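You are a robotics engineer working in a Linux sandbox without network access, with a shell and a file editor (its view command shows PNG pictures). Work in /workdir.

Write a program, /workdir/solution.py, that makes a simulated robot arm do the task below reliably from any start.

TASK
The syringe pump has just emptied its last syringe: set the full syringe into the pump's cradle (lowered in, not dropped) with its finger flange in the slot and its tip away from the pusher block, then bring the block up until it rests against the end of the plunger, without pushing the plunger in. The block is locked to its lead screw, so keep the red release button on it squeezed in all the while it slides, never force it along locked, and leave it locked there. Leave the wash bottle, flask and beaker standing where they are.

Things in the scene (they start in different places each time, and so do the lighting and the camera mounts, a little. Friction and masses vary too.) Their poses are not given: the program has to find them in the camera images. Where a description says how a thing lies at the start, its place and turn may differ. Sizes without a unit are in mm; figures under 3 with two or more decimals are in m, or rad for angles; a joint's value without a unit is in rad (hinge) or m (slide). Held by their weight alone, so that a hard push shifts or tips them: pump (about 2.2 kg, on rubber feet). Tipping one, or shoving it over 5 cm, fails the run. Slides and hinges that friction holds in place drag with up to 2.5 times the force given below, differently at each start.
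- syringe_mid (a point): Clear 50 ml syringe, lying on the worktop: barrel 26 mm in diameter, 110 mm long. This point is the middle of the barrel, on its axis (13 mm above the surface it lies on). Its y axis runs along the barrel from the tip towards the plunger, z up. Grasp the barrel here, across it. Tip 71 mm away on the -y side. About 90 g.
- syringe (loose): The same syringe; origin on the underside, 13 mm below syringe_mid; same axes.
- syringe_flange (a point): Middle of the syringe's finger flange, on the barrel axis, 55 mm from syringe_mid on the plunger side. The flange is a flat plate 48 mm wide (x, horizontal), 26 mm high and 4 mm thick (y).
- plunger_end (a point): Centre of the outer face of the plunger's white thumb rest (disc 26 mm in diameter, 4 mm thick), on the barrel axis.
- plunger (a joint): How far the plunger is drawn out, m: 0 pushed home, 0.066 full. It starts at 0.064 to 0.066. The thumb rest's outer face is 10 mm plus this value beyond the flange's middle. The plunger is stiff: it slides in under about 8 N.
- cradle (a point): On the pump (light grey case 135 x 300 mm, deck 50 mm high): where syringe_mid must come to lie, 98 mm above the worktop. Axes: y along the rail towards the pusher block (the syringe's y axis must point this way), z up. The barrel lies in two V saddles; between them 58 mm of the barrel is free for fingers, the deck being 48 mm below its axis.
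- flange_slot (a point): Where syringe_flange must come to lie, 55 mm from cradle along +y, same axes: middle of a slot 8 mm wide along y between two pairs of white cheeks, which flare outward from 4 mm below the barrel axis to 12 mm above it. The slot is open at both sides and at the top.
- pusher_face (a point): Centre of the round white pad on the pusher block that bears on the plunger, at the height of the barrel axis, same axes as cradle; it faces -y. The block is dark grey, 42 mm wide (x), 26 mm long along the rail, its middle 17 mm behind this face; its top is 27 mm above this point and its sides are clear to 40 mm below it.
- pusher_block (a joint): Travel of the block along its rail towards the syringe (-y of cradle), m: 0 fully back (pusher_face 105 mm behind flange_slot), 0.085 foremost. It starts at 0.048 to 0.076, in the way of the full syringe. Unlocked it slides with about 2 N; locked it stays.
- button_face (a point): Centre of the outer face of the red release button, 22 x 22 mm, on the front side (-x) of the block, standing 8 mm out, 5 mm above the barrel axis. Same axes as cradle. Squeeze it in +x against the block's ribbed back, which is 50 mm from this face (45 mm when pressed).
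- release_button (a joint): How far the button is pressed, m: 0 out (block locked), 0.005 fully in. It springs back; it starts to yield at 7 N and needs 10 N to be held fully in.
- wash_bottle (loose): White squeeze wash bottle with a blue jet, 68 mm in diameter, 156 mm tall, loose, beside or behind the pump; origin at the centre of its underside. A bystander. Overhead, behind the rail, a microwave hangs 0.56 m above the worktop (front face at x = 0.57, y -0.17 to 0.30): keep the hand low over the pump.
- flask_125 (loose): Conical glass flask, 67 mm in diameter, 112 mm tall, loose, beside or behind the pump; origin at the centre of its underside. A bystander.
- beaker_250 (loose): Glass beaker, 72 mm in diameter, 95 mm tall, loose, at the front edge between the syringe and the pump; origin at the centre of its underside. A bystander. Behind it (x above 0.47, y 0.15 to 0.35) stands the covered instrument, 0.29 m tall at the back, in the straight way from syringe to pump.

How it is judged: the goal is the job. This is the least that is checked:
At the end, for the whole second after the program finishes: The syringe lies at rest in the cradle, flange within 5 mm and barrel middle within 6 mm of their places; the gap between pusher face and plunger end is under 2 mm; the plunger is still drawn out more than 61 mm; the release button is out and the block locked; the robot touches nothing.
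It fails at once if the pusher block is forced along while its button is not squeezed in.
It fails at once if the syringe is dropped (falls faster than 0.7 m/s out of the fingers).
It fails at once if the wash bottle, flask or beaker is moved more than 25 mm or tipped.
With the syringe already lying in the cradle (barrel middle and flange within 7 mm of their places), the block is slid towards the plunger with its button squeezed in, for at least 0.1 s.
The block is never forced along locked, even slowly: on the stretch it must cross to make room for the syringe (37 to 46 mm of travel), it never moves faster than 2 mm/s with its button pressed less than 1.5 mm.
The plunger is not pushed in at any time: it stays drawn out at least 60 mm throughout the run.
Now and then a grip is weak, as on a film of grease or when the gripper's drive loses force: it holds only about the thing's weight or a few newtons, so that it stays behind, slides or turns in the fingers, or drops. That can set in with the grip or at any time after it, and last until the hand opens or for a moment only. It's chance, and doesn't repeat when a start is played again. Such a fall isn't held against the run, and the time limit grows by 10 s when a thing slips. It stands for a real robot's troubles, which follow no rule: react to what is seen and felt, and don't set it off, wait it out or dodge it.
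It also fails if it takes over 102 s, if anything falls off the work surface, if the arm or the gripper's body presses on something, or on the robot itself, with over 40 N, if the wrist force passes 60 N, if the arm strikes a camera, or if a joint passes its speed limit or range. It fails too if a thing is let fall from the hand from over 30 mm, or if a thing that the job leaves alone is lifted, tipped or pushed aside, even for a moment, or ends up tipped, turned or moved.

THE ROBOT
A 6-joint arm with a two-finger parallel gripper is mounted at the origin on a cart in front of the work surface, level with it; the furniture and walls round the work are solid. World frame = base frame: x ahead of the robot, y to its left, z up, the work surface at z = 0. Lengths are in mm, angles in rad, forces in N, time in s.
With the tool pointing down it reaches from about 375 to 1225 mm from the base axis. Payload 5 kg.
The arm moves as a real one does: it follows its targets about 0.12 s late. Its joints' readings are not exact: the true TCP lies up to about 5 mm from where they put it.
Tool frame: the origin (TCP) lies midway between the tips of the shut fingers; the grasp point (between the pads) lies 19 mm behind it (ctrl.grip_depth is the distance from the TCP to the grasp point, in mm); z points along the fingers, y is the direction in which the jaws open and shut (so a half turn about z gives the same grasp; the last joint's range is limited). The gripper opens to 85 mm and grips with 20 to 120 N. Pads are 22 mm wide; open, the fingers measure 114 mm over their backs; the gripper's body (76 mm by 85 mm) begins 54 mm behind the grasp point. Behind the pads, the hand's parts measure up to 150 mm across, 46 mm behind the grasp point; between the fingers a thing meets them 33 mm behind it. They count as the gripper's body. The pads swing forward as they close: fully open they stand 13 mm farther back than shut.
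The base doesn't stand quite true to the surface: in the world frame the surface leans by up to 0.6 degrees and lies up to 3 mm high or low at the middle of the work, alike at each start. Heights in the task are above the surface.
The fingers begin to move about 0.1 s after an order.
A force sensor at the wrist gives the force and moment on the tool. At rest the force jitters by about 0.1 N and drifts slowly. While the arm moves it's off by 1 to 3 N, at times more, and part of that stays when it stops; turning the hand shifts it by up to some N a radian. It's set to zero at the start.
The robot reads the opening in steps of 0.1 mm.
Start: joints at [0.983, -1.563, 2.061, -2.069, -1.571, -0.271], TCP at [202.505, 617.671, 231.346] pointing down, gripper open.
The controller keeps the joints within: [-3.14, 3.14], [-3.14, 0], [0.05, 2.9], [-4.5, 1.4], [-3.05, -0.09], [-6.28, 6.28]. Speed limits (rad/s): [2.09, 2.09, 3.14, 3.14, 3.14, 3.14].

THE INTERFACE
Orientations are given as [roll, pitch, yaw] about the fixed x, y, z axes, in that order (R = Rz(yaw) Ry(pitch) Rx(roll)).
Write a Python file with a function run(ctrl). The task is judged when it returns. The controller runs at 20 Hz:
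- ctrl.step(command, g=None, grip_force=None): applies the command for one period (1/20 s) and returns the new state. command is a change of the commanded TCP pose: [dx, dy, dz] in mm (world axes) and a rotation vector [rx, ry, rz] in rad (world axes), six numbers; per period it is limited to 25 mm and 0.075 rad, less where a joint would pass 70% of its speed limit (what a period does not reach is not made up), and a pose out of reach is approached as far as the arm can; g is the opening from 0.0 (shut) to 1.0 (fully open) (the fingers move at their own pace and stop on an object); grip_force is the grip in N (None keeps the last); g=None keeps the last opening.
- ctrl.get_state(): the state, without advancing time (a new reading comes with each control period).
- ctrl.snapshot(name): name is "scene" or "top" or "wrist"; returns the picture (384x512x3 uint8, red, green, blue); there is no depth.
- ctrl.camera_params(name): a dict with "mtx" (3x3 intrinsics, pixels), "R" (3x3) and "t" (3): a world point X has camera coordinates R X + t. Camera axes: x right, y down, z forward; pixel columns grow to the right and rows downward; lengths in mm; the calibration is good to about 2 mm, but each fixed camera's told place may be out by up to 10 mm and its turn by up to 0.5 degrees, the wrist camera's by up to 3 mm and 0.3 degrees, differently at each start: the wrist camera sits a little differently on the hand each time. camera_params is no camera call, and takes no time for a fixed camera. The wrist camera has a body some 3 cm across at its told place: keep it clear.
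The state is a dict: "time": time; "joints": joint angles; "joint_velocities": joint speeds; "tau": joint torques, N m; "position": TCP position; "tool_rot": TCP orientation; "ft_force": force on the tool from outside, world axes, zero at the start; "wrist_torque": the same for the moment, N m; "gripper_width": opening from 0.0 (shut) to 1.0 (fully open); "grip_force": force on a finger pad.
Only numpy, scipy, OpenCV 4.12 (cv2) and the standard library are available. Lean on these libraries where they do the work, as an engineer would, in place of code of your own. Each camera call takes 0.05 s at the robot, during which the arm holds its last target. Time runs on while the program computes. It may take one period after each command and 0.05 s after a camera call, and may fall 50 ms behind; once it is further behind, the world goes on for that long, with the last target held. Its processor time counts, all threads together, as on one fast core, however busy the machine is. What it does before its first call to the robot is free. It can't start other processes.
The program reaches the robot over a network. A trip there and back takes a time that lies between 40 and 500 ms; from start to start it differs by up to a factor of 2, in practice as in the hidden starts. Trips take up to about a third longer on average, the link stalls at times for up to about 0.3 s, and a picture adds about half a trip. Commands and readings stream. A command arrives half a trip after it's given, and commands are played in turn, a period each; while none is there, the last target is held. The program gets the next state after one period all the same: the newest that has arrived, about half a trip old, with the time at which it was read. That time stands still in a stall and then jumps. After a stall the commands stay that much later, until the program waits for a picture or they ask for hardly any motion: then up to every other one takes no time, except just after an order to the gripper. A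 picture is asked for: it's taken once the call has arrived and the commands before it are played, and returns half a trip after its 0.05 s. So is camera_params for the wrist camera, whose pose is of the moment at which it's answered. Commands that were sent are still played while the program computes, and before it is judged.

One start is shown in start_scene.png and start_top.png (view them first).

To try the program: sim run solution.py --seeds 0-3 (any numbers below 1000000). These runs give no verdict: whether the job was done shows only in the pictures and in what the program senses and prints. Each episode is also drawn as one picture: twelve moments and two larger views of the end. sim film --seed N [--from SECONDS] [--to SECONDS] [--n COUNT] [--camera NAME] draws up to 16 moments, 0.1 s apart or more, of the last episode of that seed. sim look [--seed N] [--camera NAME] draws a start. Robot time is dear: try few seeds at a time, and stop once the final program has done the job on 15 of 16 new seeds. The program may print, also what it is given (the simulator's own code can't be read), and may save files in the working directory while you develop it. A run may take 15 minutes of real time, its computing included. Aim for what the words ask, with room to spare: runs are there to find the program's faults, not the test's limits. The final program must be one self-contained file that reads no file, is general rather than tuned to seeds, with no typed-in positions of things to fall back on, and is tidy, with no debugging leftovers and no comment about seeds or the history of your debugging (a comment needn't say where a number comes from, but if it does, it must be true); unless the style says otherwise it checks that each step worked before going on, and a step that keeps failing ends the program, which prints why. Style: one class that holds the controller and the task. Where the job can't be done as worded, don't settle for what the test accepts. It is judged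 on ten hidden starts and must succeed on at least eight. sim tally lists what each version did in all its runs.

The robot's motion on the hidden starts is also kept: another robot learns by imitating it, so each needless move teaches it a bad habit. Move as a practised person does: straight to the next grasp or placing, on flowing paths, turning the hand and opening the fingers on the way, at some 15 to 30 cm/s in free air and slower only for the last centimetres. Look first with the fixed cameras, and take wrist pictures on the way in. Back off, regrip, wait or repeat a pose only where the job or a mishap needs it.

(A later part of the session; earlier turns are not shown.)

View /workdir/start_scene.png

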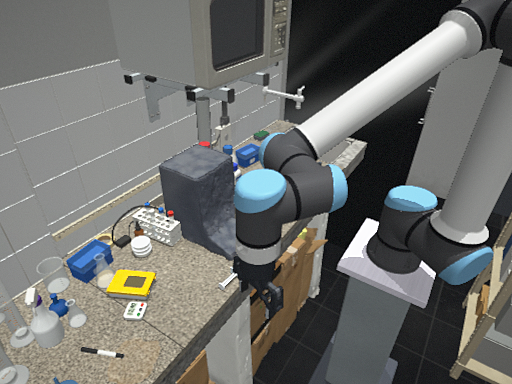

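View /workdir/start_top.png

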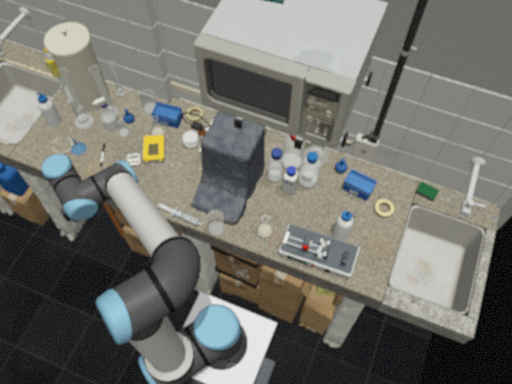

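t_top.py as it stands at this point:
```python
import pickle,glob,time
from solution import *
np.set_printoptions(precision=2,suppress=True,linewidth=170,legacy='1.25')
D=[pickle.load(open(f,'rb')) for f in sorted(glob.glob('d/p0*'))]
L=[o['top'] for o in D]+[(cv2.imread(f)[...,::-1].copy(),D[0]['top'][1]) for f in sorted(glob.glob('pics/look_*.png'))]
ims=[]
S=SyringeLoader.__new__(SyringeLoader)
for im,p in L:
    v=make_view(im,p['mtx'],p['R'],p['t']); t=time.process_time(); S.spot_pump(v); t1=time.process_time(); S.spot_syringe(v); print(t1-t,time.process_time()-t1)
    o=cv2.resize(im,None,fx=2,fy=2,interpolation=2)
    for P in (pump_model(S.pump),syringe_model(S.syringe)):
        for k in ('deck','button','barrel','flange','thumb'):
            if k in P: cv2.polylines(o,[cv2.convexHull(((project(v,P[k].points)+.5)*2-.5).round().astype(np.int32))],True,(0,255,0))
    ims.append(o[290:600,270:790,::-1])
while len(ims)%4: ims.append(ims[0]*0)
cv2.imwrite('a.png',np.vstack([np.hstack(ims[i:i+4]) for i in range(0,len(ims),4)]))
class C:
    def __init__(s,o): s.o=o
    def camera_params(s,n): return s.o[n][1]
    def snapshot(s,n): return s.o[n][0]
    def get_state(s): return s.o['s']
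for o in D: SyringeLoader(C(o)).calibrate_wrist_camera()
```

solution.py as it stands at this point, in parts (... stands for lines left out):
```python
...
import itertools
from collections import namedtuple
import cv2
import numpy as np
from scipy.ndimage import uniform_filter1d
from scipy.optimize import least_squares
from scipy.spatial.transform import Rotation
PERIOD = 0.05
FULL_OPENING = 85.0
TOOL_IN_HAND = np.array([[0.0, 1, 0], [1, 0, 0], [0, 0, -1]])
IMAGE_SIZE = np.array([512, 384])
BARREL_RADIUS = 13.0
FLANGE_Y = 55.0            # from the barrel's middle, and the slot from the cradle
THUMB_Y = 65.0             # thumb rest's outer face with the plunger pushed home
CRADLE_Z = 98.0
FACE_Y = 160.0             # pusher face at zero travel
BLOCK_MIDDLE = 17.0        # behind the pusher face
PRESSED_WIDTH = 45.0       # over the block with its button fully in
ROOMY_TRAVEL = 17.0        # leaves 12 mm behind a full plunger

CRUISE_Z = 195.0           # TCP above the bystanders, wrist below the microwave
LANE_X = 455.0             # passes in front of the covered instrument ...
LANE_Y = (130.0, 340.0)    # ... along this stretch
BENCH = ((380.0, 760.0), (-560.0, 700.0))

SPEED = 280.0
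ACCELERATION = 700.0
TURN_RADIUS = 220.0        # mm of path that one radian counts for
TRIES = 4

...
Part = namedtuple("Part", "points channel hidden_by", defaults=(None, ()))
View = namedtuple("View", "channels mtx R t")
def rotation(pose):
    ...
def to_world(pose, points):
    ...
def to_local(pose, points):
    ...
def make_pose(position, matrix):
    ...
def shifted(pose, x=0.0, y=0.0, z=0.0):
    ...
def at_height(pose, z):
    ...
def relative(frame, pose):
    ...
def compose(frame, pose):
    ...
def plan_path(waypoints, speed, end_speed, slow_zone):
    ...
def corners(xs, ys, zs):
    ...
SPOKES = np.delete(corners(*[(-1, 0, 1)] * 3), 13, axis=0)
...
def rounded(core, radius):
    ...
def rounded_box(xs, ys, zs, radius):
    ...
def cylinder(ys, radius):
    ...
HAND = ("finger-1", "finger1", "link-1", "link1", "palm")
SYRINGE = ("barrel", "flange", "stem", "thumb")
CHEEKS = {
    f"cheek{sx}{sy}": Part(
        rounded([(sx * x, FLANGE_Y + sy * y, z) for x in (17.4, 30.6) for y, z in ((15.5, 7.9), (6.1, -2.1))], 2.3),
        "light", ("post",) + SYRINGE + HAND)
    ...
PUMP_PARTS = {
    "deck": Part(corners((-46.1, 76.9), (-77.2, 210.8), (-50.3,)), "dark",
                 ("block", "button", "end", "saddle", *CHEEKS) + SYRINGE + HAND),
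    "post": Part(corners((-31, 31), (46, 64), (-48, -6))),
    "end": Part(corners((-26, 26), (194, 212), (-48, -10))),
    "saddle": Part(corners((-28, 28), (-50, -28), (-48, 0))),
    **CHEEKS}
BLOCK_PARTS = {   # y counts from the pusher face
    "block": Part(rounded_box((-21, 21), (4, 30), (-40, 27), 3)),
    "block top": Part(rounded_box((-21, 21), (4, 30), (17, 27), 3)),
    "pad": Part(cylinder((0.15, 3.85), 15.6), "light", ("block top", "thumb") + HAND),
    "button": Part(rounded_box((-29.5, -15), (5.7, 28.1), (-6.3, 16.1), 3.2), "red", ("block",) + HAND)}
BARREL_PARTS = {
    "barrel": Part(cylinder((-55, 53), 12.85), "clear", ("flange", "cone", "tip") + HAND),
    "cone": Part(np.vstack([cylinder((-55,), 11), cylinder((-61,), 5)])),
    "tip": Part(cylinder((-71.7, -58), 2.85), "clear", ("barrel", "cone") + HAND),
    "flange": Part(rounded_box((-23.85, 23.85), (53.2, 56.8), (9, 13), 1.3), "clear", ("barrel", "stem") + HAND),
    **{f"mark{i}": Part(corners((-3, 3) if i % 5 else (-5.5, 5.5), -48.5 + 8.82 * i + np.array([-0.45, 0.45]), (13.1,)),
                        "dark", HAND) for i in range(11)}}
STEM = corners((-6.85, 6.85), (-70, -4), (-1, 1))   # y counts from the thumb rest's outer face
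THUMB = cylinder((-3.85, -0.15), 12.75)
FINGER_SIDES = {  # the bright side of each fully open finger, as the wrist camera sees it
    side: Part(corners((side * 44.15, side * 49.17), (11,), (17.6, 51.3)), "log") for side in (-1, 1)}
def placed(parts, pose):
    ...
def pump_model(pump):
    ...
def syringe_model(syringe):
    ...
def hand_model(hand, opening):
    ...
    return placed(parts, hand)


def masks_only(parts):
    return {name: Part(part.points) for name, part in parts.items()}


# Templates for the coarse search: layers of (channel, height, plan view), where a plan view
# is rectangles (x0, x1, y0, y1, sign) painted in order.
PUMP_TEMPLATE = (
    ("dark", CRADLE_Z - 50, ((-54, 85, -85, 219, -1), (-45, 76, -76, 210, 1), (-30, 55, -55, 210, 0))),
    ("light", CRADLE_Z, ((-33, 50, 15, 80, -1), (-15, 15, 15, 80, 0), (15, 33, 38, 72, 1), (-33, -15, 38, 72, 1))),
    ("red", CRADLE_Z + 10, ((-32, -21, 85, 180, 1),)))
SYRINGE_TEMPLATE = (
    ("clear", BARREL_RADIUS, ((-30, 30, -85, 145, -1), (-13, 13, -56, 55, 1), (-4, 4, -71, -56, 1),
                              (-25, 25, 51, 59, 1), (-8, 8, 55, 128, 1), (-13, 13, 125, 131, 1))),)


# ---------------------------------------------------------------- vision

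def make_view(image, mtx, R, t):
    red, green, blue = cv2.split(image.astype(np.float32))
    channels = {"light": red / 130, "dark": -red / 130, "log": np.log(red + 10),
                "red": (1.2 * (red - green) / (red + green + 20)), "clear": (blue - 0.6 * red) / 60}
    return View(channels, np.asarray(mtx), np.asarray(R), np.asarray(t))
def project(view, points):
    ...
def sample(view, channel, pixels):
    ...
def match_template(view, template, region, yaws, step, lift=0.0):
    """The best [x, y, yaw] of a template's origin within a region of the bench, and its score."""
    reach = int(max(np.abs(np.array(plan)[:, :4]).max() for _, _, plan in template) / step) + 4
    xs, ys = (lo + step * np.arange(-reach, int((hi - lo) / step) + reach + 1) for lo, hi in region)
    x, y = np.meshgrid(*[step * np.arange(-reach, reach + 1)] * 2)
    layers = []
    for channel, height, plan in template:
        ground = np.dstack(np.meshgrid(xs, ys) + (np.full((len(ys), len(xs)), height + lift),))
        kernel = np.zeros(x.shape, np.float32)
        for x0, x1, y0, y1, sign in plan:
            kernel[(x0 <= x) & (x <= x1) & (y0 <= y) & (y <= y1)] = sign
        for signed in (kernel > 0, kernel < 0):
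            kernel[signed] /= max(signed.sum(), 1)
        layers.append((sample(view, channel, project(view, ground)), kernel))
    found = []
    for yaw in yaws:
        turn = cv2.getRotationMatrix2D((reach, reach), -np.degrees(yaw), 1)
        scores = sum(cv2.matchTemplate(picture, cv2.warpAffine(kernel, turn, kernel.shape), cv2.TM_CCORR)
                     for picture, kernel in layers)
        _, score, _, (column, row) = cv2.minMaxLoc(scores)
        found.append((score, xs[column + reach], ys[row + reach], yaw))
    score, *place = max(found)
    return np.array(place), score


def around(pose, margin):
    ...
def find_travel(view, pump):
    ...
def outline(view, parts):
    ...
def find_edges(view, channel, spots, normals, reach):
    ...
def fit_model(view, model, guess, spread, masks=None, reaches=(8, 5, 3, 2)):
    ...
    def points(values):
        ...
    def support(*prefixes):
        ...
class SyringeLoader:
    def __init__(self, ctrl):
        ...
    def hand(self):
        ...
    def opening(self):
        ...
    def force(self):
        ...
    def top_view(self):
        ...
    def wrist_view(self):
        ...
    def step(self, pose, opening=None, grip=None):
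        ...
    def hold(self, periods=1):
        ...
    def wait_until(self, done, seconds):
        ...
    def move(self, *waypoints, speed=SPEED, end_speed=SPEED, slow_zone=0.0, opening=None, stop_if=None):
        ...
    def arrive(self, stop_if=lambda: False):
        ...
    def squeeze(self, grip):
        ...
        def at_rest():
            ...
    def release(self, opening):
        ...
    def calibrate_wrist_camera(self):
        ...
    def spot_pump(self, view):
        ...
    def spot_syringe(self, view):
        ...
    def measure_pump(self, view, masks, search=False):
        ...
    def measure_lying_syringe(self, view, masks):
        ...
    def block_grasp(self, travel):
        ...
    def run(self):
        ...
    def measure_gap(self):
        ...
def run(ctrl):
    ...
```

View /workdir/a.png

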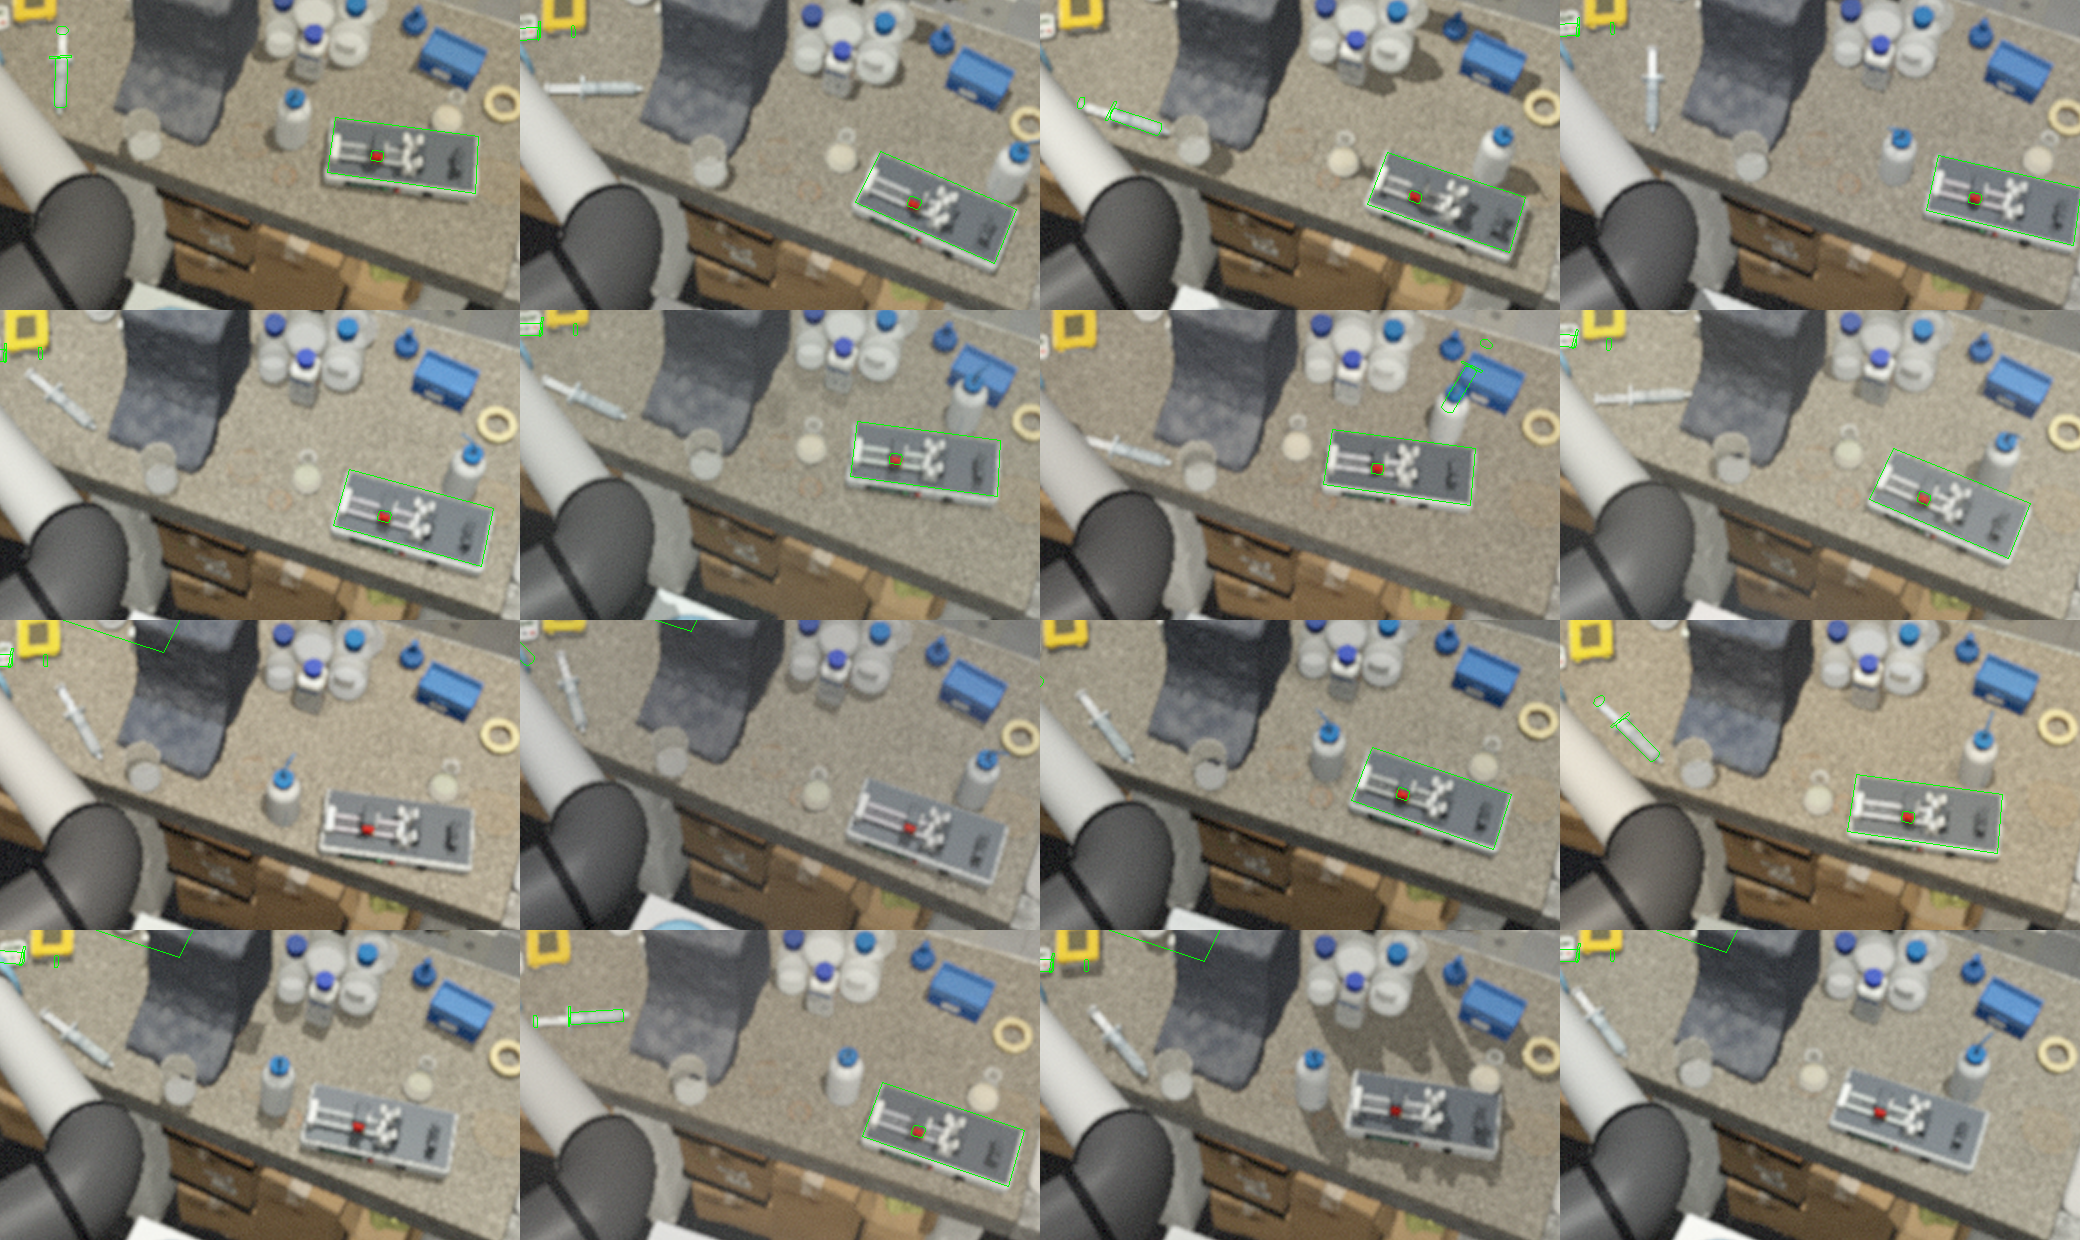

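```bash
cd /workdir; python3 - <<'E'
s=open('solution.py').read()
a=s.index("# Templates for the coarse"); b=s.index("# ---------------------------------------------------------------- vision")
s=s[:a]+'''# Templates for the coarse search: layers of (channel, height, full contrast, plan view), where a
# plan view is rectangles (x0, x1, y0, y1, sign) painted in order: +1 narrow and bright, -1 plain.
PUMP_TEMPLATE = (
    ("light", CRADLE_Z - 50, 0.45, ((-52, 82, -82, 216, 1), (-45, 76, -76, 210, -1), (-35, 60, -55, 210, 0))),
    ("light", CRADLE_Z, 0.6, ((-33, 50, 10, 75, -1), (-15, 15, 15, 80, 0), (15, 33, 38, 72, 1), (-33, -15, 38, 72, 1))),
    ("red", CRADLE_Z + 10, 0.15, ((-33, -20, 85, 180, 1),)))
SYRINGE_TEMPLATE = (
    ("clear", BARREL_RADIUS, 0.45, ((-32, 32, -85, 145, -1), (-12, 12, -56, 55, 1), (-4, 4, -71, -56, 1),
                                    (-25, 25, 51, 59, 1), (-8, 8, 55, 128, 1), (-13, 13, 125, 131, 1))),)


'''+s[b:]
s=s.replace("for _, _, plan in template)","for *_, plan in template)").replace("for channel, height, plan in template:","for channel, height, contrast, plan in template:")
s=s.replace("        layers.append((sample(view, channel, project(view, ground)), kernel))","""        picture = cv2.GaussianBlur(sample(view, channel, project(view, ground)), (0, 0), 0.6)
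        narrow = cv2.morphologyEx(picture, cv2.MORPH_TOPHAT, np.ones((int(44 / step) | 1,) * 2, np.uint8))
        layers.append((np.minimum(narrow / contrast, 1), kernel))""")
open('solution.py','w').write(s)
E
OMP_NUM_THREADS=1 python3 t_top.py | grep spot | paste - -
```

View /workdir/a.png

```text
spot pump [ 560.   -295.     98.      0.21    0.      0.     55.5 ] 1.2494728565216064	spot syringe [480.   500.    13.    -1.13   0.     0.    65.  ] 0.769872784614563
spot pump [ 490.   -345.     98.     -0.07    0.      0.     73.  ] 1.3762540817260742	spot syringe [524.   448.    13.     0.35   0.     0.    65.  ] 0.7576318979263306
spot pump [ 475. -335.   98.    0.    0.    0.   52.] 1.3364307880401611	spot syringe [452. 400.  13.   0.   0.   0.  65.] 0.761349618434906
spot pump [ 525.   -410.     98.      0.14    0.      0.     50.  ] 1.3091628551483154	spot syringe [476.   416.    13.    -1.13   0.     0.    65.  ] 0.761915922164917
spot pump [ 445.   -345.     98.      0.07    0.      0.     55.5 ] 1.2713558673858643	spot syringe [456.   468.    13.    -0.35   0.     0.    65.  ] 0.7649537324905396
spot pump [ 570.   -295.     98.      0.21    0.      0.     48.5 ] 1.1704890727996826	spot syringe [468.   460.    13.    -0.09   0.     0.    65.  ] 0.781920313835144
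spot pump [ 525.   -215.     98.      0.21    0.      0.     66.  ] 1.3525809049606323	spot syringe [380.   360.    13.     0.09   0.     0.    65.  ] 0.6687781810760498
spot pump [ 450.   -290.     98.     -0.07    0.      0.     67.  ] 1.086011528968811	spot syringe [500.   424.    13.     0.44   0.     0.    65.  ] 0.7690693736076355
spot pump [ 450.   -320.     98.      0.21    0.      0.     46.5 ] 1.259305477142334	spot syringe [436.  424.   13.   -0.7   0.    0.   65. ] 0.7563625574111938
spot pump [ 440.  -335.    98.     0.     0.     0.    78.5] 1.0991241931915283	spot syringe [476.   512.    13.    -0.87   0.     0.    65.  ] 0.7262226939201355
spot pump [ 490.  -285.    98.     0.     0.     0.    58.5] 1.3064208030700684	spot syringe [420.   444.    13.    -0.52   0.     0.    65.  ] 0.7445471286773682
spot pump [ 455.   -255.     98.      0.21    0.      0.     70.  ] 1.2445379495620728	spot syringe [412.   428.    13.    -0.44   0.     0.    65.  ] 0.771454393863678
spot pump [ 455.   -280.     98.      0.14    0.      0.     66.5 ] 1.0107357501983643	spot syringe [428.   416.    13.    -0.35   0.     0.    65.  ] 0.7451804280281067
spot pump [ 455. -360.   98.    0.    0.    0.   64.] 1.3145842552185059	spot syringe [480.   464.    13.     0.44   0.     0.    65.  ] 0.7872493863105774
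spot pump [ 490.   -275.     98.      0.21    0.      0.     54.  ] 1.1675747632980347	spot syringe [416.   412.    13.    -0.52   0.     0.    65.  ] 0.7638745307922363
spot pump [ 440.  -215.    98.     0.     0.     0.    59.5] 1.1691194772720337	spot syringe [428.   504.    13.    -0.52   0.     0.    65.  ] 0.7554097771644592
```

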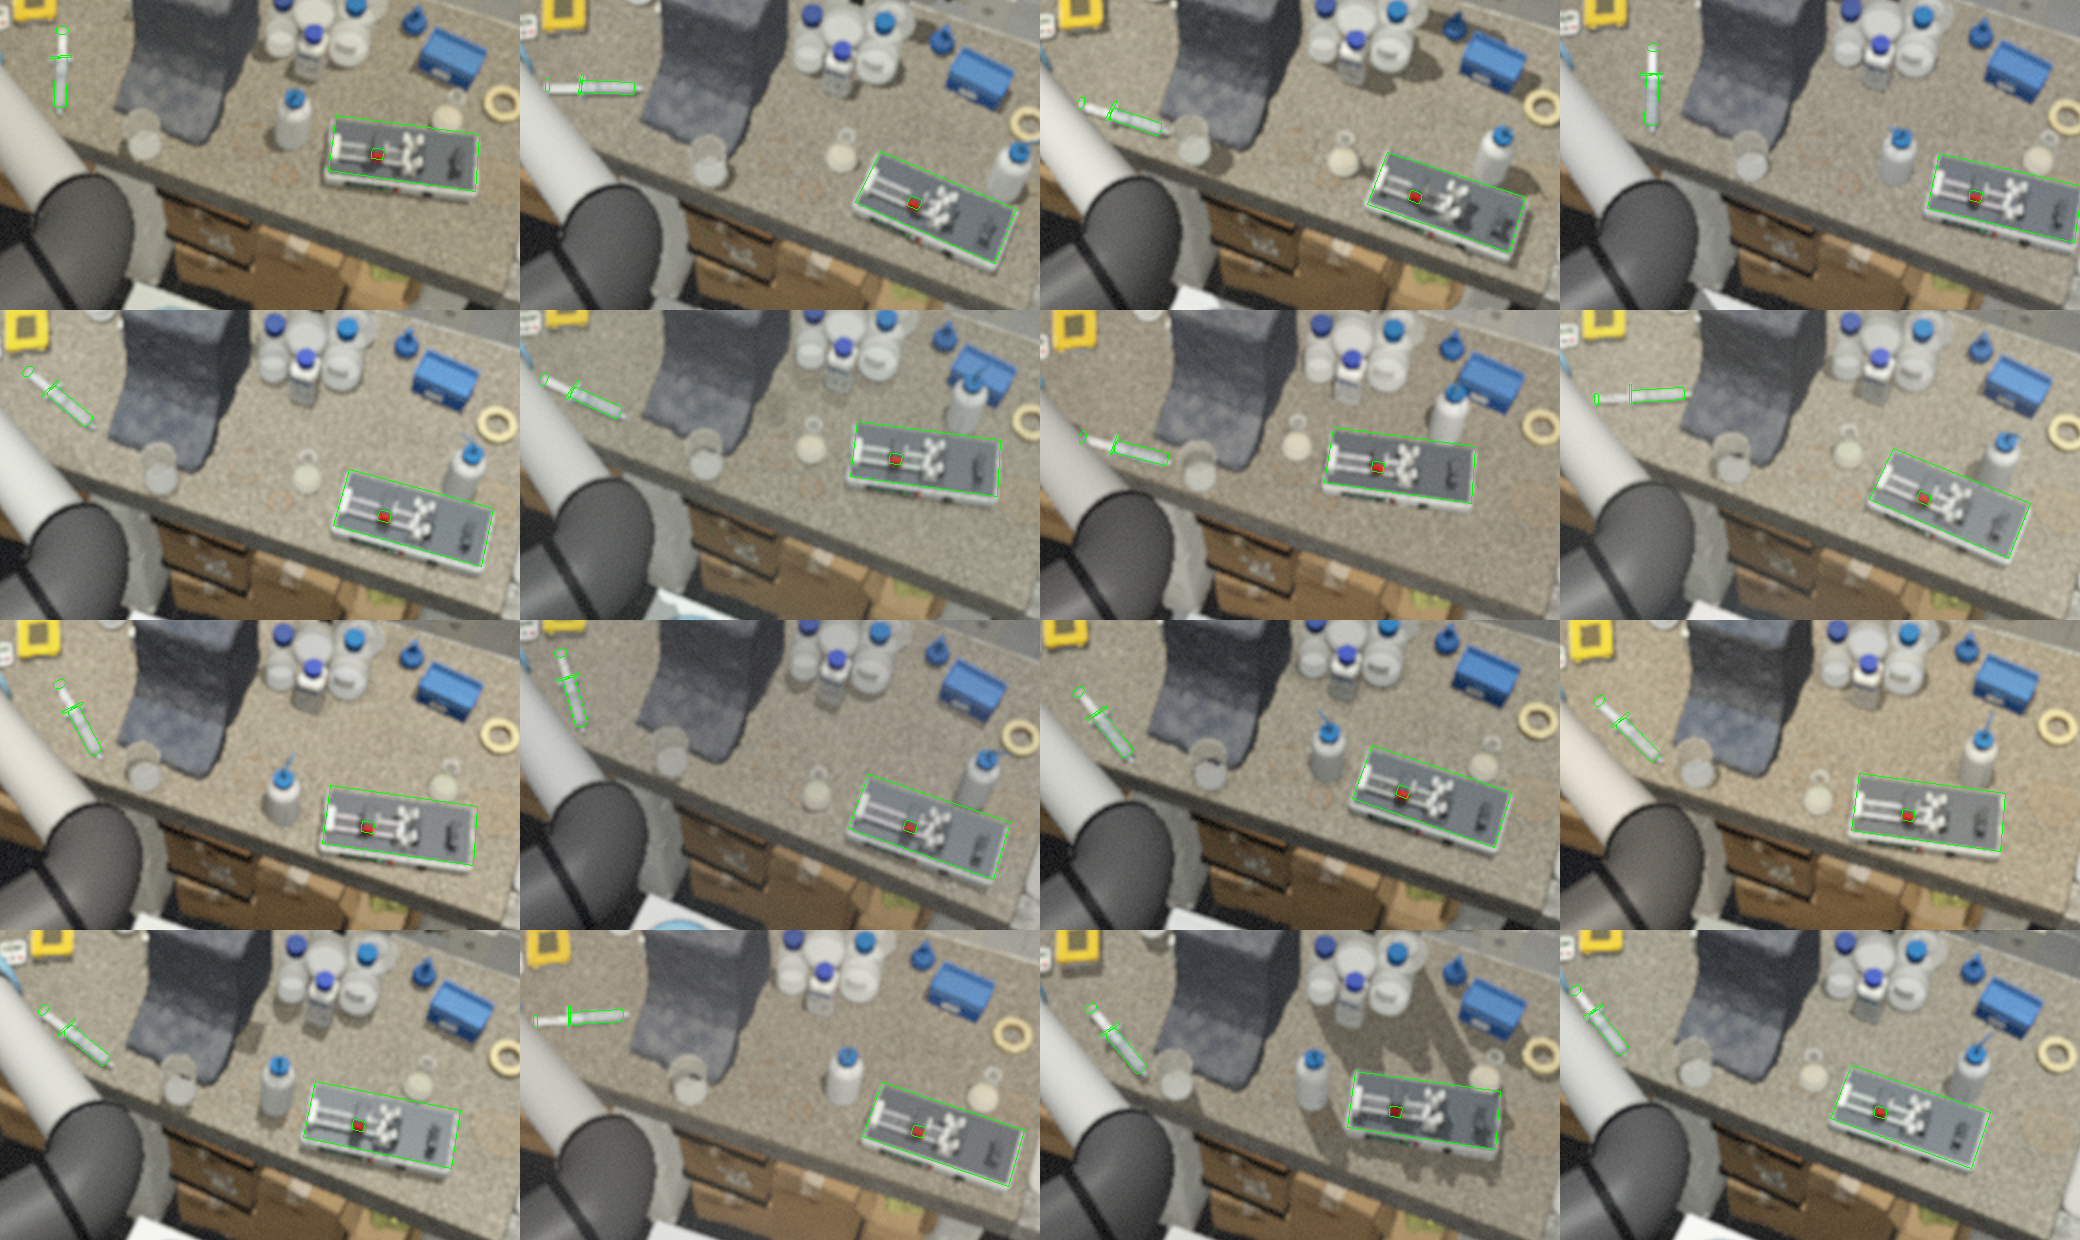

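```bash
cd /workdir; sed -i 's/BENCH = ((380.0/BENCH = ((360.0/' solution.py; cat > go.sh <<'E'
cat solution.py tail.py > dev.py; sim run dev.py --seeds $1
E
cat > show.py <<'E'
import sys,pickle,glob
from solution import *
f=sys.argv[1] if len(sys.argv)>1 and sys.argv[1]!='-' else sorted(glob.glob('d/r_*'))[-1]
o=pickle.load(open(f,'rb')); ims={}
sc=2
for F in o['fits']:
    if F['name']=='<lambda>' and F['pic']<2: continue
    im=o['pics'][F['pic']][1]; v=make_view(im,*F['cam']); parts={k:Part(*p) for k,p in F['parts'].items()}
    I=ims.setdefault(F['pic'],cv2.resize(im[...,::-1],None,fx=sc,fy=sc,interpolation=2))
    names,a,b,sh,sp,n=outline(v,parts)
    for k in set(names.tolist()):
        m=names==k; off=find_edges(v,parts[k].channel,sp[m],n[m],2)
        for q,e in zip(sp[m],off): cv2.circle(I,tuple(np.round(((q+.5)*sc-.5)*8).astype(int)),7,(0,200,0) if abs(e)<.8 else (255,0,255),-1,cv2.LINE_AA,3)
L=[i[:,170:-170] for i in ims.values()]
if len(sys.argv)>2: L=[L[int(k)] for k in sys.argv[2].split(',')]
while len(L)%3: L.append(L[0]*0)
cv2.imwrite('a.png',np.vstack([np.hstack(L[i:i+3]) for i in range(0,len(L),3)]))
E
cat > trace.py <<'E'
import sys,pickle,glob,numpy as np
np.set_printoptions(precision=2,suppress=True,linewidth=170)
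f=sys.argv[1] if sys.argv[1]!='-' else sorted(glob.glob('d/r_*'))[-1]
o=pickle.load(open(f,'rb')); a,b=float(sys.argv[2]),float(sys.argv[3]); k=int(sys.argv[4]) if len(sys.argv)>4 else 1
for i,(c,g,s) in enumerate(o['steps']):
    if a<=s['time']<=b and (i%k==0 or g is not None): print(f"{s['time']:.2f}",c[:3],g and round(g*85),s['position'],f"w {s['gripper_width']*85:.1f} gf {s['grip_force']:.1f}",s['ft_force'],s['wrist_torque'])
E
sh go.sh 1; python3 show.py
```

View /workdir/a.png

```text
seed 1: ran (29.92 s, 0.41 s of it while the program computed)
  peaks (forces smoothed over 0.04 s; joint_speed as a share of its limit): {'wrist_N': 14.03, 'joint_speed': 0.39}
  printed:
    spot pump [ 560.    -295.      98.       0.209    0.       0.      55.5  ] 1.2494728565216064
    spot syringe [480.    500.     13.     -1.134   0.      0.     65.   ] 0.769872784614563
    cal [-1.658  0.006  0.299] 0.9166666666666666
    pump [ 566.494 -313.523   96.519    0.227    0.001    0.005   56.936] [0.9887640449438202, 1.0, 1.0, 0.0]
    grip 44.32142857142856 31.446234583854675 [-2.582  1.154  8.704] 6.0917
    pump [ 566.717 -312.129   96.067    0.222    0.002    0.005   17.61 ] [0.9696969696969697, 0.0, 0.9333333333333333, 0.0]
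    syringe [485.378 479.93   11.726  -1.168  -0.007  -0.001  65.914] 0.6833546757698059 [1.0, 1.0, 1.0, 1.0]
    grip 24.70374707259953 29.296725690364838 [-1.245 -0.334  2.401] 13.4167
    held [-0.251  0.043  8.515  0.     0.01   0.005] [0.9411764705882353, 0.9871794871794872, 0.8539325842696629, 0.0]
    pump [ 567.04  -313.561   95.231    0.221    0.002    0.004   -4.5  ] [0.9890710382513661, 0.83, 0.0, 0.0]
    z [-0.053  0.078  0.905] [ 0.534  0.351 -1.091] 19.7
    z [-0.052  0.081  0.411] [ 0.437  0.507 -1.023] 20.2
    z [-0.05   0.077 -0.087] [ 0.526  0.443 -1.025] 20.7
    z [-0.055  0.079 -0.589] [ 0.511  0.333 -0.954] 21.2083
    z [-0.043  0.044 -1.055] [ 0.269  0.356 -0.317] 21.7
    z [-0.023 -0.027 -1.46 ] [-0.678  0.484  1.647] 22.25
    pump [ 566.707 -312.298   95.97     0.221    0.001    0.005   17.471] [1.0, 0.7746478873239436, 1.0, 0.6888888888888889]
    seated [-0.33  -1.575 -3.271 -0.001  0.017  0.003] 65.77526216559568 gap 13.348563377642762 [0.5925925925925926, 0.5789473684210527, 1.0, 0.5277777777777778]
    grip 44.32142857142856 31.036292016506195 [-4.867  0.68  10.027] 25.7417
    pump [ 567.308 -312.689   95.836    0.218    0.002    0.006   31.528] [0.9907834101382489, 0.8426966292134831, 1.0, 0.5]
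    seated [-0.386 -2.276 -3.684 -0.002  0.027  0.007] 65.95441101634084 gap -0.15775836753462613 [0.6037735849056604, 0.5526315789473685, 1.0, 0.6923076923076923]
    log d/r_1799222826410.pkl t 28.5833
seed 1 drawn, picture: /workdir/pics/film_6_1.png
1 run
```

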